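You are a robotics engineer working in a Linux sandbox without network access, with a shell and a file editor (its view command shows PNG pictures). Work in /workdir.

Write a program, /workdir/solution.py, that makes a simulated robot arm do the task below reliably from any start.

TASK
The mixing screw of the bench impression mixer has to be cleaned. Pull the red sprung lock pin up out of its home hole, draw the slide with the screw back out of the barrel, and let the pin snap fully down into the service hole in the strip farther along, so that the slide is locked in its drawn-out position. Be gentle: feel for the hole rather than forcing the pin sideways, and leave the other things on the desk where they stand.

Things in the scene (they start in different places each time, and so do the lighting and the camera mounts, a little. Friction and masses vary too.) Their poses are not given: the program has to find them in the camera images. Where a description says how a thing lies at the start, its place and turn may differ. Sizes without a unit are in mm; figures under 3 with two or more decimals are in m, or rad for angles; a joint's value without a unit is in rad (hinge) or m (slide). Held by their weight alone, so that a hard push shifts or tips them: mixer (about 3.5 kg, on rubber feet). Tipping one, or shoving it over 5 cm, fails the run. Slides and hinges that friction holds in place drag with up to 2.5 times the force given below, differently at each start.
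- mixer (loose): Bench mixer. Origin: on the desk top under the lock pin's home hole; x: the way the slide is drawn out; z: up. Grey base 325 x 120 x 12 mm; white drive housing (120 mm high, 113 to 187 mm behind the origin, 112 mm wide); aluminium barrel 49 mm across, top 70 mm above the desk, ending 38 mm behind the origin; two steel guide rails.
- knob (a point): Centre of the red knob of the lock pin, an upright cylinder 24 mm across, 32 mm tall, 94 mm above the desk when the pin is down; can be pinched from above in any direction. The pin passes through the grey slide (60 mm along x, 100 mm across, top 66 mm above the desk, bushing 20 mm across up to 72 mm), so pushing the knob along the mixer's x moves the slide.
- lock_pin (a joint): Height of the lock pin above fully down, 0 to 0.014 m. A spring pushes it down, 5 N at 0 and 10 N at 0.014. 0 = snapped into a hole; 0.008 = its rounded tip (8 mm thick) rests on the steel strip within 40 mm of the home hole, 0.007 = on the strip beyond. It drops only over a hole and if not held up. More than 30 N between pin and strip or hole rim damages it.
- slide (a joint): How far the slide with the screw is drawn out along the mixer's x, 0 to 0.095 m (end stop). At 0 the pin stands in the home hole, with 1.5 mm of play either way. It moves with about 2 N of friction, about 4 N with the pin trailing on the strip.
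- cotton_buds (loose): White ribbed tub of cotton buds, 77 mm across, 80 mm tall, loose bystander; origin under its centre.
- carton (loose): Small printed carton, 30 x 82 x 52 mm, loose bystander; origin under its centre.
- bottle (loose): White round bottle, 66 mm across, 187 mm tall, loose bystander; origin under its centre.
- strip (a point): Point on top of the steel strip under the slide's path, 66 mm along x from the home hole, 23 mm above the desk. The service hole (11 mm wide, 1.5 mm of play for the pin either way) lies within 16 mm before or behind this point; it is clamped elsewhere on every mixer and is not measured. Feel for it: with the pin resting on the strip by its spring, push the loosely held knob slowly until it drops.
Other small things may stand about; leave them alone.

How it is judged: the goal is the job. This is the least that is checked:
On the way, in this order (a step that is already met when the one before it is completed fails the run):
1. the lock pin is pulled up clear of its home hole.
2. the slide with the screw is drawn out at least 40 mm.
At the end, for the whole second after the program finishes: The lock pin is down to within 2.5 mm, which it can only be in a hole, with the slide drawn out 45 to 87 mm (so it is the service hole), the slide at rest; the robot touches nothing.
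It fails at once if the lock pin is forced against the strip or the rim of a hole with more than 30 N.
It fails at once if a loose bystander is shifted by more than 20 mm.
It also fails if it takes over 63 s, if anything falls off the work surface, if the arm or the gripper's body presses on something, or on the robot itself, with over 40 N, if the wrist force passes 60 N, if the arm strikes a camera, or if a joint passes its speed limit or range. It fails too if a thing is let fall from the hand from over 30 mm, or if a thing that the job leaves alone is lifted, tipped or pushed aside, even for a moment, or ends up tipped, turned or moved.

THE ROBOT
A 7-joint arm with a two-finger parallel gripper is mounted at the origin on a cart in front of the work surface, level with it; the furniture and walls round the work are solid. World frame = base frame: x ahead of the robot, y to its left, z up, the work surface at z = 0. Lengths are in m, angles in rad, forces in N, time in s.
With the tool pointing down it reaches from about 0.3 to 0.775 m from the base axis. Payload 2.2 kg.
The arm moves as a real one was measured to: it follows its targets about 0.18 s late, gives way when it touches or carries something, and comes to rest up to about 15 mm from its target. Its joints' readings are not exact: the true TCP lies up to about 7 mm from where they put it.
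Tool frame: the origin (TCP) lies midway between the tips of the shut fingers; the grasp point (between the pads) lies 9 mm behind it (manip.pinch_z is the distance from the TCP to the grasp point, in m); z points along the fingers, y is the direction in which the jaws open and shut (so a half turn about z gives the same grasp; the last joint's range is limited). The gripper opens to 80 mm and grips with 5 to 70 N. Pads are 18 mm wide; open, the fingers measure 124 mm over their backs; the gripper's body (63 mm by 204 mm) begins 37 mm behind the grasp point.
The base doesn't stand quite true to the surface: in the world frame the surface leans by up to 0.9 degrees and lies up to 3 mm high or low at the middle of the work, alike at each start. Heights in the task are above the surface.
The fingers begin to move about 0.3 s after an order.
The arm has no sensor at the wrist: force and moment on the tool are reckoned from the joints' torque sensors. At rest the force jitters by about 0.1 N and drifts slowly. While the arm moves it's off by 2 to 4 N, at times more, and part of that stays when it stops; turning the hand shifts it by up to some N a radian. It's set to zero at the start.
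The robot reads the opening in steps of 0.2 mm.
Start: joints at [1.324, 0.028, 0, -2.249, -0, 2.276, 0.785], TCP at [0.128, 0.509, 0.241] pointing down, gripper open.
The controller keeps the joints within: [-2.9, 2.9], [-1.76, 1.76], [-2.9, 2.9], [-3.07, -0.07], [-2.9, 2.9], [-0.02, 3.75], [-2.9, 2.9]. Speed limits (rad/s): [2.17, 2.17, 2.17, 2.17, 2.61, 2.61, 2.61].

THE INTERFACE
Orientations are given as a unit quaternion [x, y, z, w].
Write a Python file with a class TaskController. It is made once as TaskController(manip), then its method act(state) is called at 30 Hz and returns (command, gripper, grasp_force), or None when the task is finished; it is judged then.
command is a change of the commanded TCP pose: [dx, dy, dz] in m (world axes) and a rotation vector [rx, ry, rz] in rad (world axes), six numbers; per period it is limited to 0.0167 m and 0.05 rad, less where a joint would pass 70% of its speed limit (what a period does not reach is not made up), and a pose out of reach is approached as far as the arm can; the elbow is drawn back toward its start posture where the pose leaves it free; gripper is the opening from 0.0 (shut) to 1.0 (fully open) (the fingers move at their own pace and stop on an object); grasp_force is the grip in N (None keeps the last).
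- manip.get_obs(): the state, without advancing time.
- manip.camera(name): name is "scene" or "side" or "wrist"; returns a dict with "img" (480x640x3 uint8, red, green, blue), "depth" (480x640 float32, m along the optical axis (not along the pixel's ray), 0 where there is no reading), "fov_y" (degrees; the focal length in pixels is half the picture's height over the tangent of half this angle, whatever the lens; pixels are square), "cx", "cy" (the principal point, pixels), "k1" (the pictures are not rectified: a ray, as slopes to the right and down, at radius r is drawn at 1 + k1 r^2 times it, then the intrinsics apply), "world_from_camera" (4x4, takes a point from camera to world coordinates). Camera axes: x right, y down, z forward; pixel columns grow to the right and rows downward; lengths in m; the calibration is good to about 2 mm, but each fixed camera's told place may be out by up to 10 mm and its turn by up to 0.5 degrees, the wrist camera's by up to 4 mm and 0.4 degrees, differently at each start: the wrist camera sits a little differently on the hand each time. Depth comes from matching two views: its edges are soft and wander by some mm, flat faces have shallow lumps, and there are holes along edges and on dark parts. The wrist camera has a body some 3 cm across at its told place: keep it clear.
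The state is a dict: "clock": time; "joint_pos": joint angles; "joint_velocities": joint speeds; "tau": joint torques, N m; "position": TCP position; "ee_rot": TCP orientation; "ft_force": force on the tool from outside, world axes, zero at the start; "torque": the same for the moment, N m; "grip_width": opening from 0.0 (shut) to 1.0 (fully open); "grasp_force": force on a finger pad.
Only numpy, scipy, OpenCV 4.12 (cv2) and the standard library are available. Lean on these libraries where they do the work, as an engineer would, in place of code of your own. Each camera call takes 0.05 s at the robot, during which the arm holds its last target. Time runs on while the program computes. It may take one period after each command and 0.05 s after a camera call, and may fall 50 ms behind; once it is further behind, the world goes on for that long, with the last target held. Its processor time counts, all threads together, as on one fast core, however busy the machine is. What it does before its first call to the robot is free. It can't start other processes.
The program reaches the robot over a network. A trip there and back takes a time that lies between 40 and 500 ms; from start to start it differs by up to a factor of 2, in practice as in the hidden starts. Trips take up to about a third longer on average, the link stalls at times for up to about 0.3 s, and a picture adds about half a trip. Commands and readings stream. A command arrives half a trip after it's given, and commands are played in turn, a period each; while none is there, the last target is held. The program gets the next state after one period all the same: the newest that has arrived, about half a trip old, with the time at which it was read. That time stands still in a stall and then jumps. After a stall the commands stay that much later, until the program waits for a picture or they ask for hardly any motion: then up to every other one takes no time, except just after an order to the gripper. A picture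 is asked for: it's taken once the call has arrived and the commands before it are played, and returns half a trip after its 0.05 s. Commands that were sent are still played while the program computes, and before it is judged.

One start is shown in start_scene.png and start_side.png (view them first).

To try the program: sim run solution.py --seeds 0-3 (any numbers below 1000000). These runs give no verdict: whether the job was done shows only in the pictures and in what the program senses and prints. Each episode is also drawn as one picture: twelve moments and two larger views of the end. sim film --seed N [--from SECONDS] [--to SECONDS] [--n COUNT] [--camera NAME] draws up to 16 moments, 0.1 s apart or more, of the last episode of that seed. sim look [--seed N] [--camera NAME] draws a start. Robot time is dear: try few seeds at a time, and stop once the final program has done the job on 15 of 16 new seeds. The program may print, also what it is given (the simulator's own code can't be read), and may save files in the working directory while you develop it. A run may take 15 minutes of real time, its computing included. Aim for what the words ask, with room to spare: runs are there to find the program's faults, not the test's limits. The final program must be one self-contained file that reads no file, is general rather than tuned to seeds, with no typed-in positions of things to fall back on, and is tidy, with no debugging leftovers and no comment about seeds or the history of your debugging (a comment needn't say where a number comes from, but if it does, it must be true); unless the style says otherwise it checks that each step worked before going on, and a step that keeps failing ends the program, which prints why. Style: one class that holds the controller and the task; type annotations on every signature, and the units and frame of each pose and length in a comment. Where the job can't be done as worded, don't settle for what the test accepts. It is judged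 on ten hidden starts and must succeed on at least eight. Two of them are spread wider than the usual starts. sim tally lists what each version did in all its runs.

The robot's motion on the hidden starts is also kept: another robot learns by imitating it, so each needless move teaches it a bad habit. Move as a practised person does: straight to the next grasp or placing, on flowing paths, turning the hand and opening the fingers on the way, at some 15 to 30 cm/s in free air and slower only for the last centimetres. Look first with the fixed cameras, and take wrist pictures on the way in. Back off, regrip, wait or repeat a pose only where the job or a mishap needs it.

View /workdir/start_scene.png

View /workdir/start_side.png

```bash
cd /workdir; ls -la; sim --help; sim run --help; sim look --help; sim film --help; nproc; python3 -c "import matplotlib; print(matplotlib.__version__)"
```

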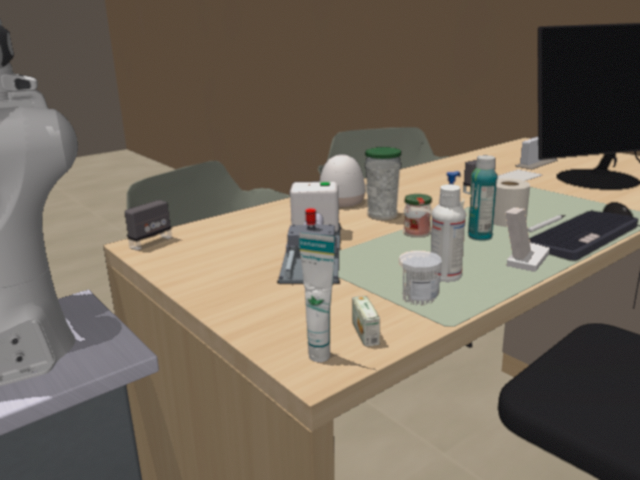

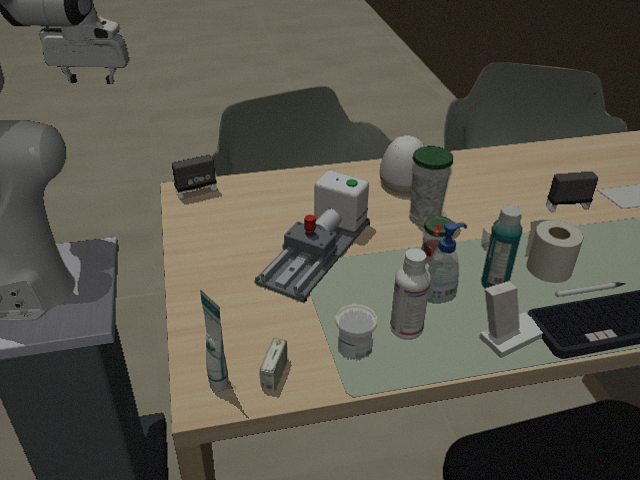

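```text
total 848
drwxr-xr-x  3 agent agent   4096 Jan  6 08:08 .
drwxr-xr-x 23 root  root    4096 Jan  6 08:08 ..
drwxr-xr-x  2 agent agent   4096 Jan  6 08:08 pics
-rw-r--r--  1 agent agent 344436 Jan  1  1970 start_scene.png
-rw-r--r--  1 agent agent 505340 Jan  1  1970 start_side.png
usage: sim [-h] {run,look,film,tally} ...

positional arguments:
  {run,look,film,tally}

options:
  -h, --help            show this help message and exit
usage: sim run [-h] [--seeds SEEDS] [--film] program

positional arguments:
  program

options:
  -h, --help     show this help message and exit
  --seeds SEEDS
  --film
usage: sim look [-h] [--seed SEED] [--camera CAMERA]

options:
  -h, --help       show this help message and exit
  --seed SEED
  --camera CAMERA
usage: sim film [-h] [--seed SEED] [--from START] [--to STOP] [--n N]
                [--camera CAMERA]

options:
  -h, --help       show this help message and exit
  --seed SEED
  --from START
  --to STOP
  --n N
  --camera CAMERA
4
Traceback (most recent call last):
  File "<string>", line 1, in <module>
    import matplotlib; print(matplotlib.__version__)
    ^^^^^^^^^^^^^^^^^
ModuleNotFoundError: No module named 'matplotlib'
```

```bash
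cd /workdir; for s in 0 1 2 3 4 5; do sim look --seed $s --camera side; done; sim look --seed 0 --camera wrist; sim look --seed 0; ls pics; sim tally
```

```text
picture: /workdir/pics/look_1.png
picture: /workdir/pics/look_2.png
picture: /workdir/pics/look_3.png
picture: /workdir/pics/look_4.png
picture: /workdir/pics/look_5.png
picture: /workdir/pics/look_6.png
picture: /workdir/pics/look_7.png
picture: /workdir/pics/look_8.png
look_1.png
look_2.png
look_3.png
look_4.png
look_5.png
look_6.png
look_7.png
look_8.png
no runs yet
```

```bash
cd /workdir; python3 -c "
import cv2,numpy as np
I=[cv2.resize(cv2.imread(f'pics/look_{i}.png'),(640,480)) for i in range(1,9)]
print(cv2.imread('pics/look_1.png').shape)
cv2.imwrite('m.png',np.vstack([np.hstack(I[0:3]),np.hstack(I[3:6]),np.hstack(I[6:8]+[I[0]*0])]))"
```

View /workdir/m.png

```text
(480, 640, 3)
```

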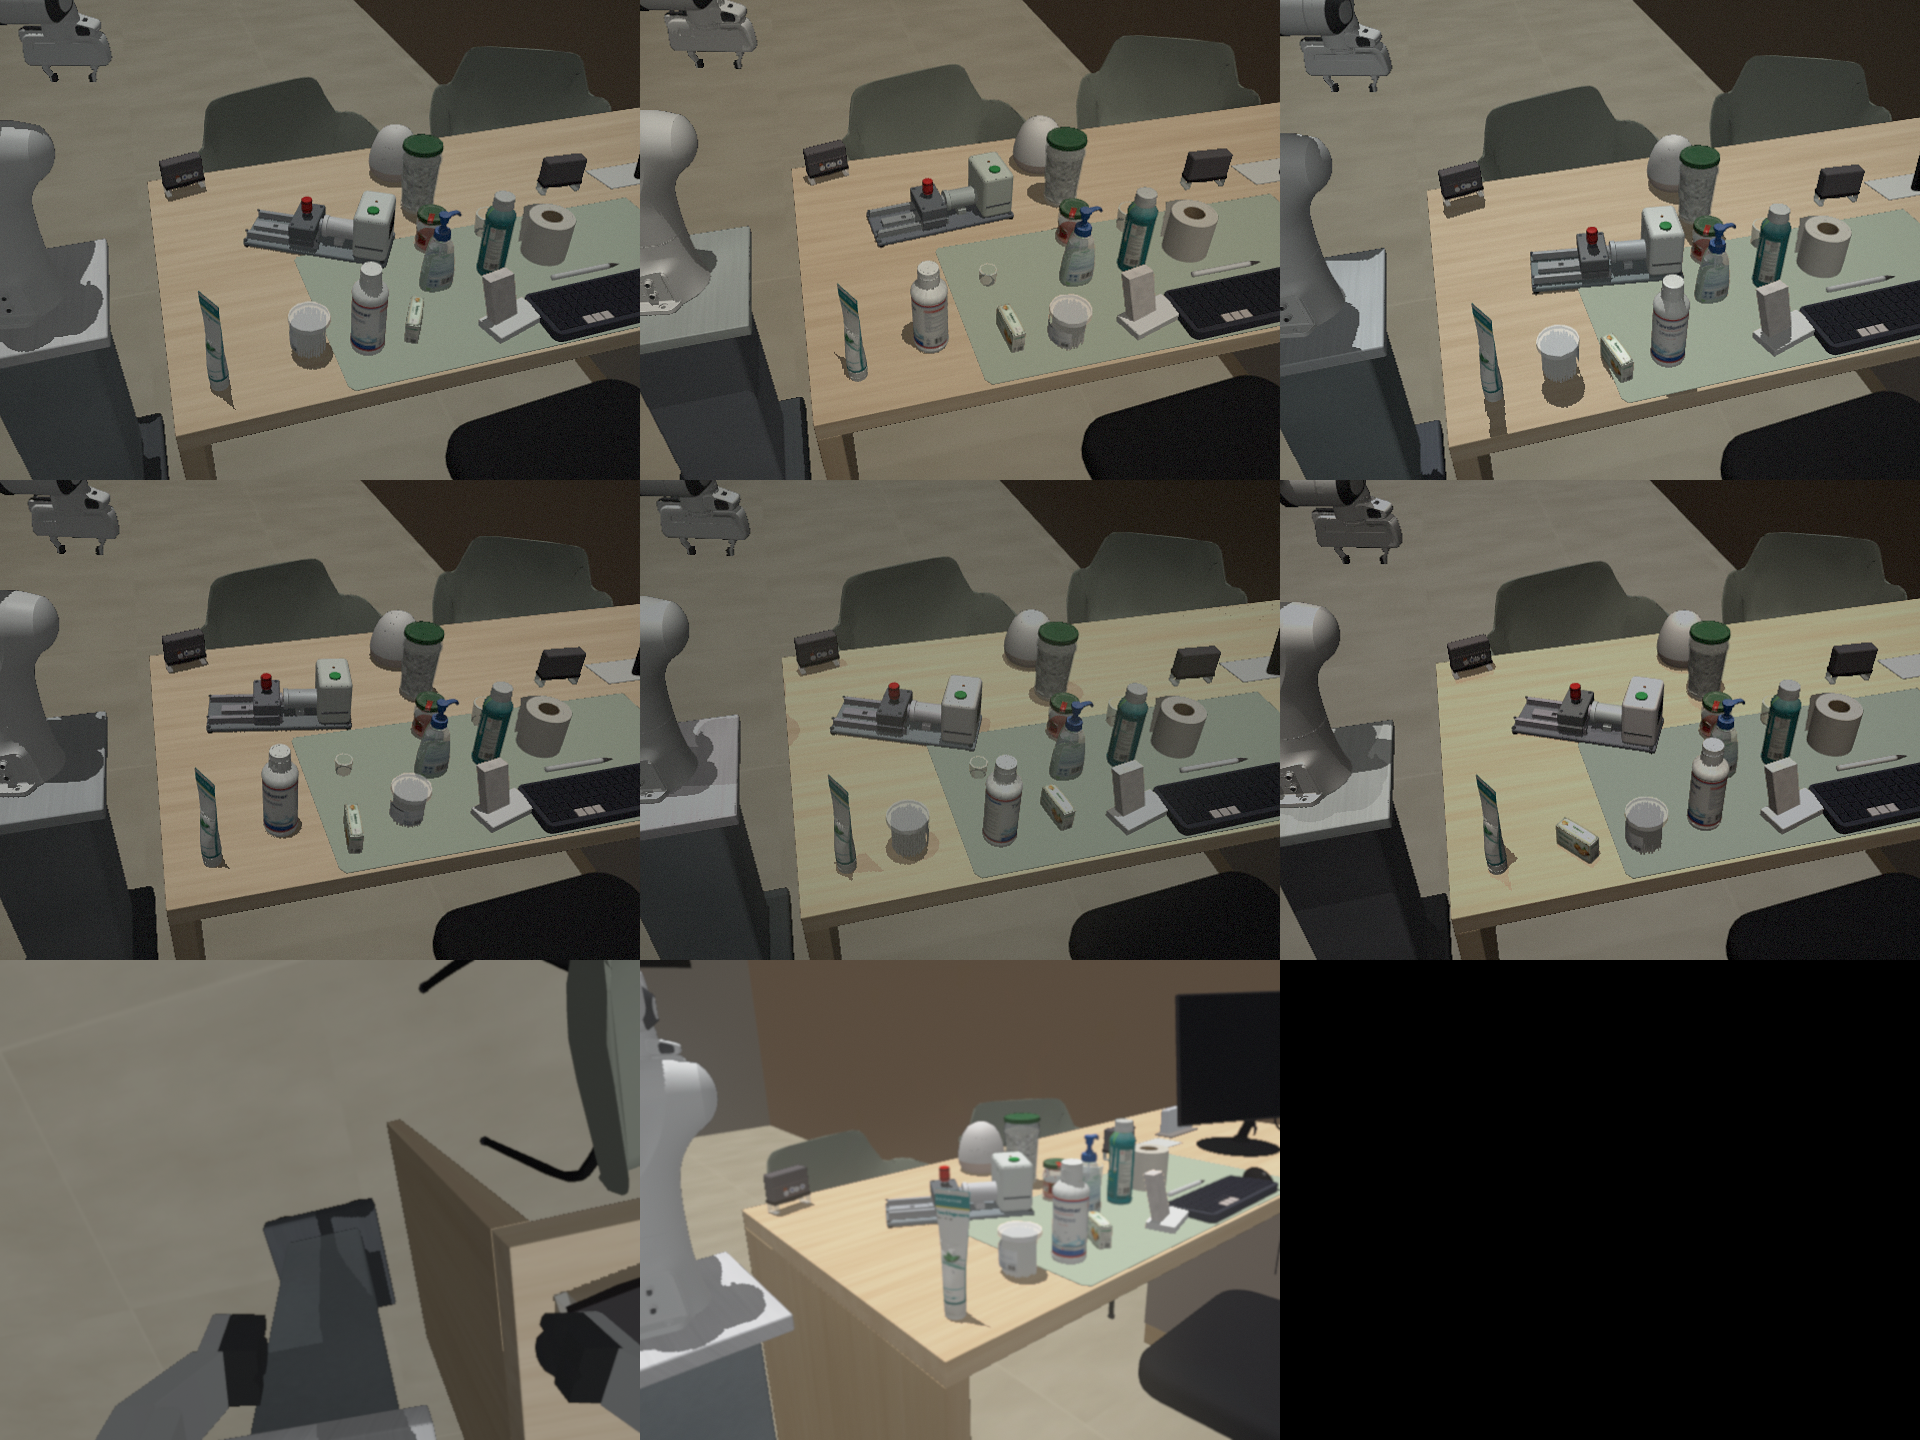

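```bash
cd /workdir; mkdir -p data; cat > grab.py <<'E'
import numpy as np, pickle, time, os
class TaskController:
    def __init__(s, manip):
        s.m=manip; s.n=0
    def act(s, st):
        if s.n==0:
            d={'st':st}
            for c in ('side','scene','wrist'):
                d[c]=s.m.camera(c); print(c, s.m.get_obs()['clock'])
            k=len([f for f in os.listdir('/workdir/data') if f.startswith('g')])
            pickle.dump(d,open(f'/workdir/data/g{int(abs(d["side"]["world_from_camera"][0,3])*1e6)}.pkl','wb'))
            print(st, s.m.pinch_z, [a for a in dir(s.m) if a[0]!='_'])
            for c in ('side','scene','wrist'):
                print({k:v for k,v in d[c].items() if k not in('img','depth')})
        s.n+=1
        if s.n>2: return None
        return np.zeros(6),1.0,None
E
time sim run grab.py --seeds 0-2; ls data
```

```text
seed 0: ran (2.88 s)
  peaks (forces smoothed over 0.04 s; joint_speed as a share of its limit): {'wrist_N': 0.04, 'joint_speed': 0.0}
  printed:
    side 0.3083
    scene 0.7917
    wrist 1.225
    {'clock': 0.0, 'joint_pos': array([ 1.32389315e+00,  2.66361789e-02,  7.22566513e-05, -2.24794445e+00,
            2.53881745e-08,  2.27616108e+00,  7.85409308e-01]), 'joint_velocities': array([-1.79874692e-03, -6.74185582e-04, -1.35067141e-03, -6.51767953e-05,
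            7.93300936e-04,  2.44496063e-03,  6.58930032e-04]), 'tau': array([  0.0963551 , -29.18102981,   0.15080188,  20.55942895,
             0.46879709,   2.1895986 ,   0.22032815]), 'position': array([0.12836722, 0.5094572 , 0.24203867]), 'ee_rot': array([ 7.88778598e-01,  6.14676906e-01,  6.22710324e-04, -4.86508206e-04]), 'ft_force': array([0., 0., 0.]), 'torque': array([-0.00156379, -0.00101152, -0.00235219]), 'grasp_force': 0.0, 'grip_width': 1.0002484472049689} 0.0088 ['MotionError', 'camera', 'get_obs', 'pinch_z']
    {'fov_y': 41.49445060152496, 'cx': 312.62931364395985, 'cy': 235.16441524429737, 'k1': 0.018224109559913118, 'world_from_camera': array([[ 0.96605531, -0.16931876,  0.195111  ,  0.31993541],
           [-0.25763053, -0.57569492,  0.77601666, -1.08536056],
           [-0.01906977, -0.79994157, -0.59977482,  0.86925877],
           [ 0.        ,  0.        ,  0.        ,  1.        ]])}
    {'fov_y': 44.726939445489386, 'cx': 325.12071867998526, 'cy': 232.21559218696075, 'k1': 0.011893885856565116, 'world_from_camera': array([[ 0.7738577 , -0.22256885,  0.5929649 , -0.14189334],
           [-0.63234013, -0.21840764,  0.74326581, -0.97374268],
           [-0.03591976, -0.95013747, -0.30975565,  0.46204894],
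           [ 0.        ,  0.        ,  0.        ,  1.        ]])}
    {'fov_y': 65.41774577007054, 'cx': 318.125132196617, 'cy': 239.18666265552568, 'k1': -0.008936188774873982, 'world_from_camera': array([[ 9.69755415e-01, -2.30427141e-01, -8.04845851e-02,
             1.23235898e-01],
           [-2.44078176e-01, -9.16227959e-01, -3.17729714e-01,
             5.84157740e-01],
           [-5.28677760e-04,  3.27764641e-01, -9.44759261e-01,
             3.34369412e-01],
           [ 0.00000000e+00,  0.00000000e+00,  0.00000000e+00,
             1.00000000e+00]])}
seed 1: ran (2.34 s)
  peaks (forces smoothed over 0.04 s; joint_speed as a share of its limit): {'wrist_N': 0.04, 'joint_speed': 0.0}
  printed:
    side 0.2167
    scene 0.4917
    wrist 0.8
    {'clock': 0.0, 'joint_pos': array([ 1.32389908e+00,  2.66416166e-02,  6.39818412e-05, -2.24795036e+00,
            1.70153249e-06,  2.27617678e+00,  7.85397580e-01]), 'joint_velocities': array([-1.52620252e-03,  1.79796099e-05,  2.20519962e-03,  1.54718251e-03,
            1.02725489e-03,  1.03024242e-03,  1.19289419e-03]), 'tau': array([  0.09933591, -29.15884977,   0.16146464,  20.58583182,
             0.4885548 ,   2.1981173 ,   0.21998087]), 'position': array([0.12836839, 0.50945747, 0.24203464]), 'ee_rot': array([ 7.88776044e-01,  6.14680180e-01,  6.24104678e-04, -4.88257774e-04]), 'ft_force': array([0., 0., 0.]), 'torque': array([ 0.00232116, -0.00531071,  0.00157123]), 'grasp_force': 0.0, 'grip_width': 1.0002484472049689} 0.0088 ['MotionError', 'camera', 'get_obs', 'pinch_z']
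    {'fov_y': 41.49445060152496, 'cx': 312.62931364395985, 'cy': 235.16441524429737, 'k1': 0.018224109559913118, 'world_from_camera': array([[ 0.97058737, -0.15579029,  0.18354713,  0.33747869],
           [-0.24066025, -0.6071218 ,  0.75728842, -1.08105521],
           [-0.00654272, -0.77918708, -0.62675728,  0.89310424],
           [ 0.        ,  0.        ,  0.        ,  1.        ]])}
    {'fov_y': 44.726939445489386, 'cx': 325.12071867998526, 'cy': 232.21559218696075, 'k1': 0.011893885856565116, 'world_from_camera': array([[ 0.77626817, -0.20044347,  0.59768732, -0.12398547],
           [-0.63037494, -0.2378939 ,  0.73894109, -0.95417815],
           [-0.00592975, -0.95038356, -0.311024  ,  0.46122331],
           [ 0.        ,  0.        ,  0.        ,  1.        ]])}
    {'fov_y': 65.41774577007054, 'cx': 318.125132196617, 'cy': 239.18666265552568, 'k1': -0.008936188774873982, 'world_from_camera': array([[ 9.69755342e-01, -2.30427465e-01, -8.04845320e-02,
             1.23236235e-01],
           [-2.44078465e-01, -9.16227841e-01, -3.17729833e-01,
             5.84157613e-01],
           [-5.28488861e-04,  3.27764744e-01, -9.44759225e-01,
             3.34369445e-01],
           [ 0.00000000e+00,  0.00000000e+00,  0.00000000e+00,
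             1.00000000e+00]])}
seed 2: ran (2.68 s)
  peaks (forces smoothed over 0.04 s; joint_speed as a share of its limit): {'wrist_N': 0.04, 'joint_speed': 0.0}
  printed:
    side 0.2917
    scene 0.6833
    wrist 1.0833
    {'clock': 0.0, 'joint_pos': array([ 1.32390707e+00,  2.66418197e-02,  6.77980362e-05, -2.24794501e+00,
           -4.75398656e-06,  2.27618154e+00,  7.85401534e-01]), 'joint_velocities': array([ 1.22686877e-03,  7.61607315e-04,  1.30981536e-03, -1.42393469e-03,
            7.97176628e-04,  7.92531933e-05,  6.16768802e-04]), 'tau': array([  0.09595497, -29.17920853,   0.12831481,  20.55918702,
             0.47487355,   2.19110393,   0.19633693]), 'position': array([0.12836383, 0.50946191, 0.24203727]), 'ee_rot': array([ 7.88772345e-01,  6.14684921e-01,  6.29489571e-04, -4.89408861e-04]), 'ft_force': array([0., 0., 0.]), 'torque': array([ 0.00058458,  0.00304978, -0.00166102]), 'grasp_force': 0.0, 'grip_width': 1.0002484472049689} 0.0088 ['MotionError', 'camera', 'get_obs', 'pinch_z']
    {'fov_y': 41.49445060152496, 'cx': 312.62931364395985, 'cy': 235.16441524429737, 'k1': 0.018224109559913118, 'world_from_camera': array([[ 0.96945173, -0.15177493,  0.19268555,  0.34369099],
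           [-0.2451345 , -0.57225658,  0.78258002, -1.08359587],
           [-0.00851045, -0.80590742, -0.5919804 ,  0.88890889],
           [ 0.        ,  0.        ,  0.        ,  1.        ]])}
    {'fov_y': 44.726939445489386, 'cx': 325.12071867998526, 'cy': 232.21559218696075, 'k1': 0.011893885856565116, 'world_from_camera': array([[ 7.78626784e-01, -1.98457811e-01,  5.95277102e-01,
            -1.47869386e-01],
           [-6.27487310e-01, -2.46129894e-01,  7.38701395e-01,
            -9.70872354e-01],
           [-8.55723162e-05, -9.48701519e-01, -3.16173086e-01,
             4.66670419e-01],
           [ 0.00000000e+00,  0.00000000e+00,  0.00000000e+00,
             1.00000000e+00]])}
    {'fov_y': 65.41774577007054, 'cx': 318.125132196617, 'cy': 239.18666265552568, 'k1': -0.008936188774873982, 'world_from_camera': array([[ 9.69755409e-01, -2.30427219e-01, -8.04844233e-02,
             1.23234938e-01],
           [-2.44078197e-01, -9.16227965e-01, -3.17729680e-01,
             5.84158071e-01],
           [-5.28512831e-04,  3.27764568e-01, -9.44759286e-01,
             3.34368922e-01],
           [ 0.00000000e+00,  0.00000000e+00,  0.00000000e+00,
             1.00000000e+00]])}
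seed 0 drawn, picture: /workdir/pics/film_3_0.png
seed 1 drawn, picture: /workdir/pics/film_3_1.png
seed 2 drawn, picture: /workdir/pics/film_3_2.png
3 run
g319935.pkl
g337478.pkl
g343690.pkl

real	0m18.818s
user	0m0.030s
sys	0m0.034s
```

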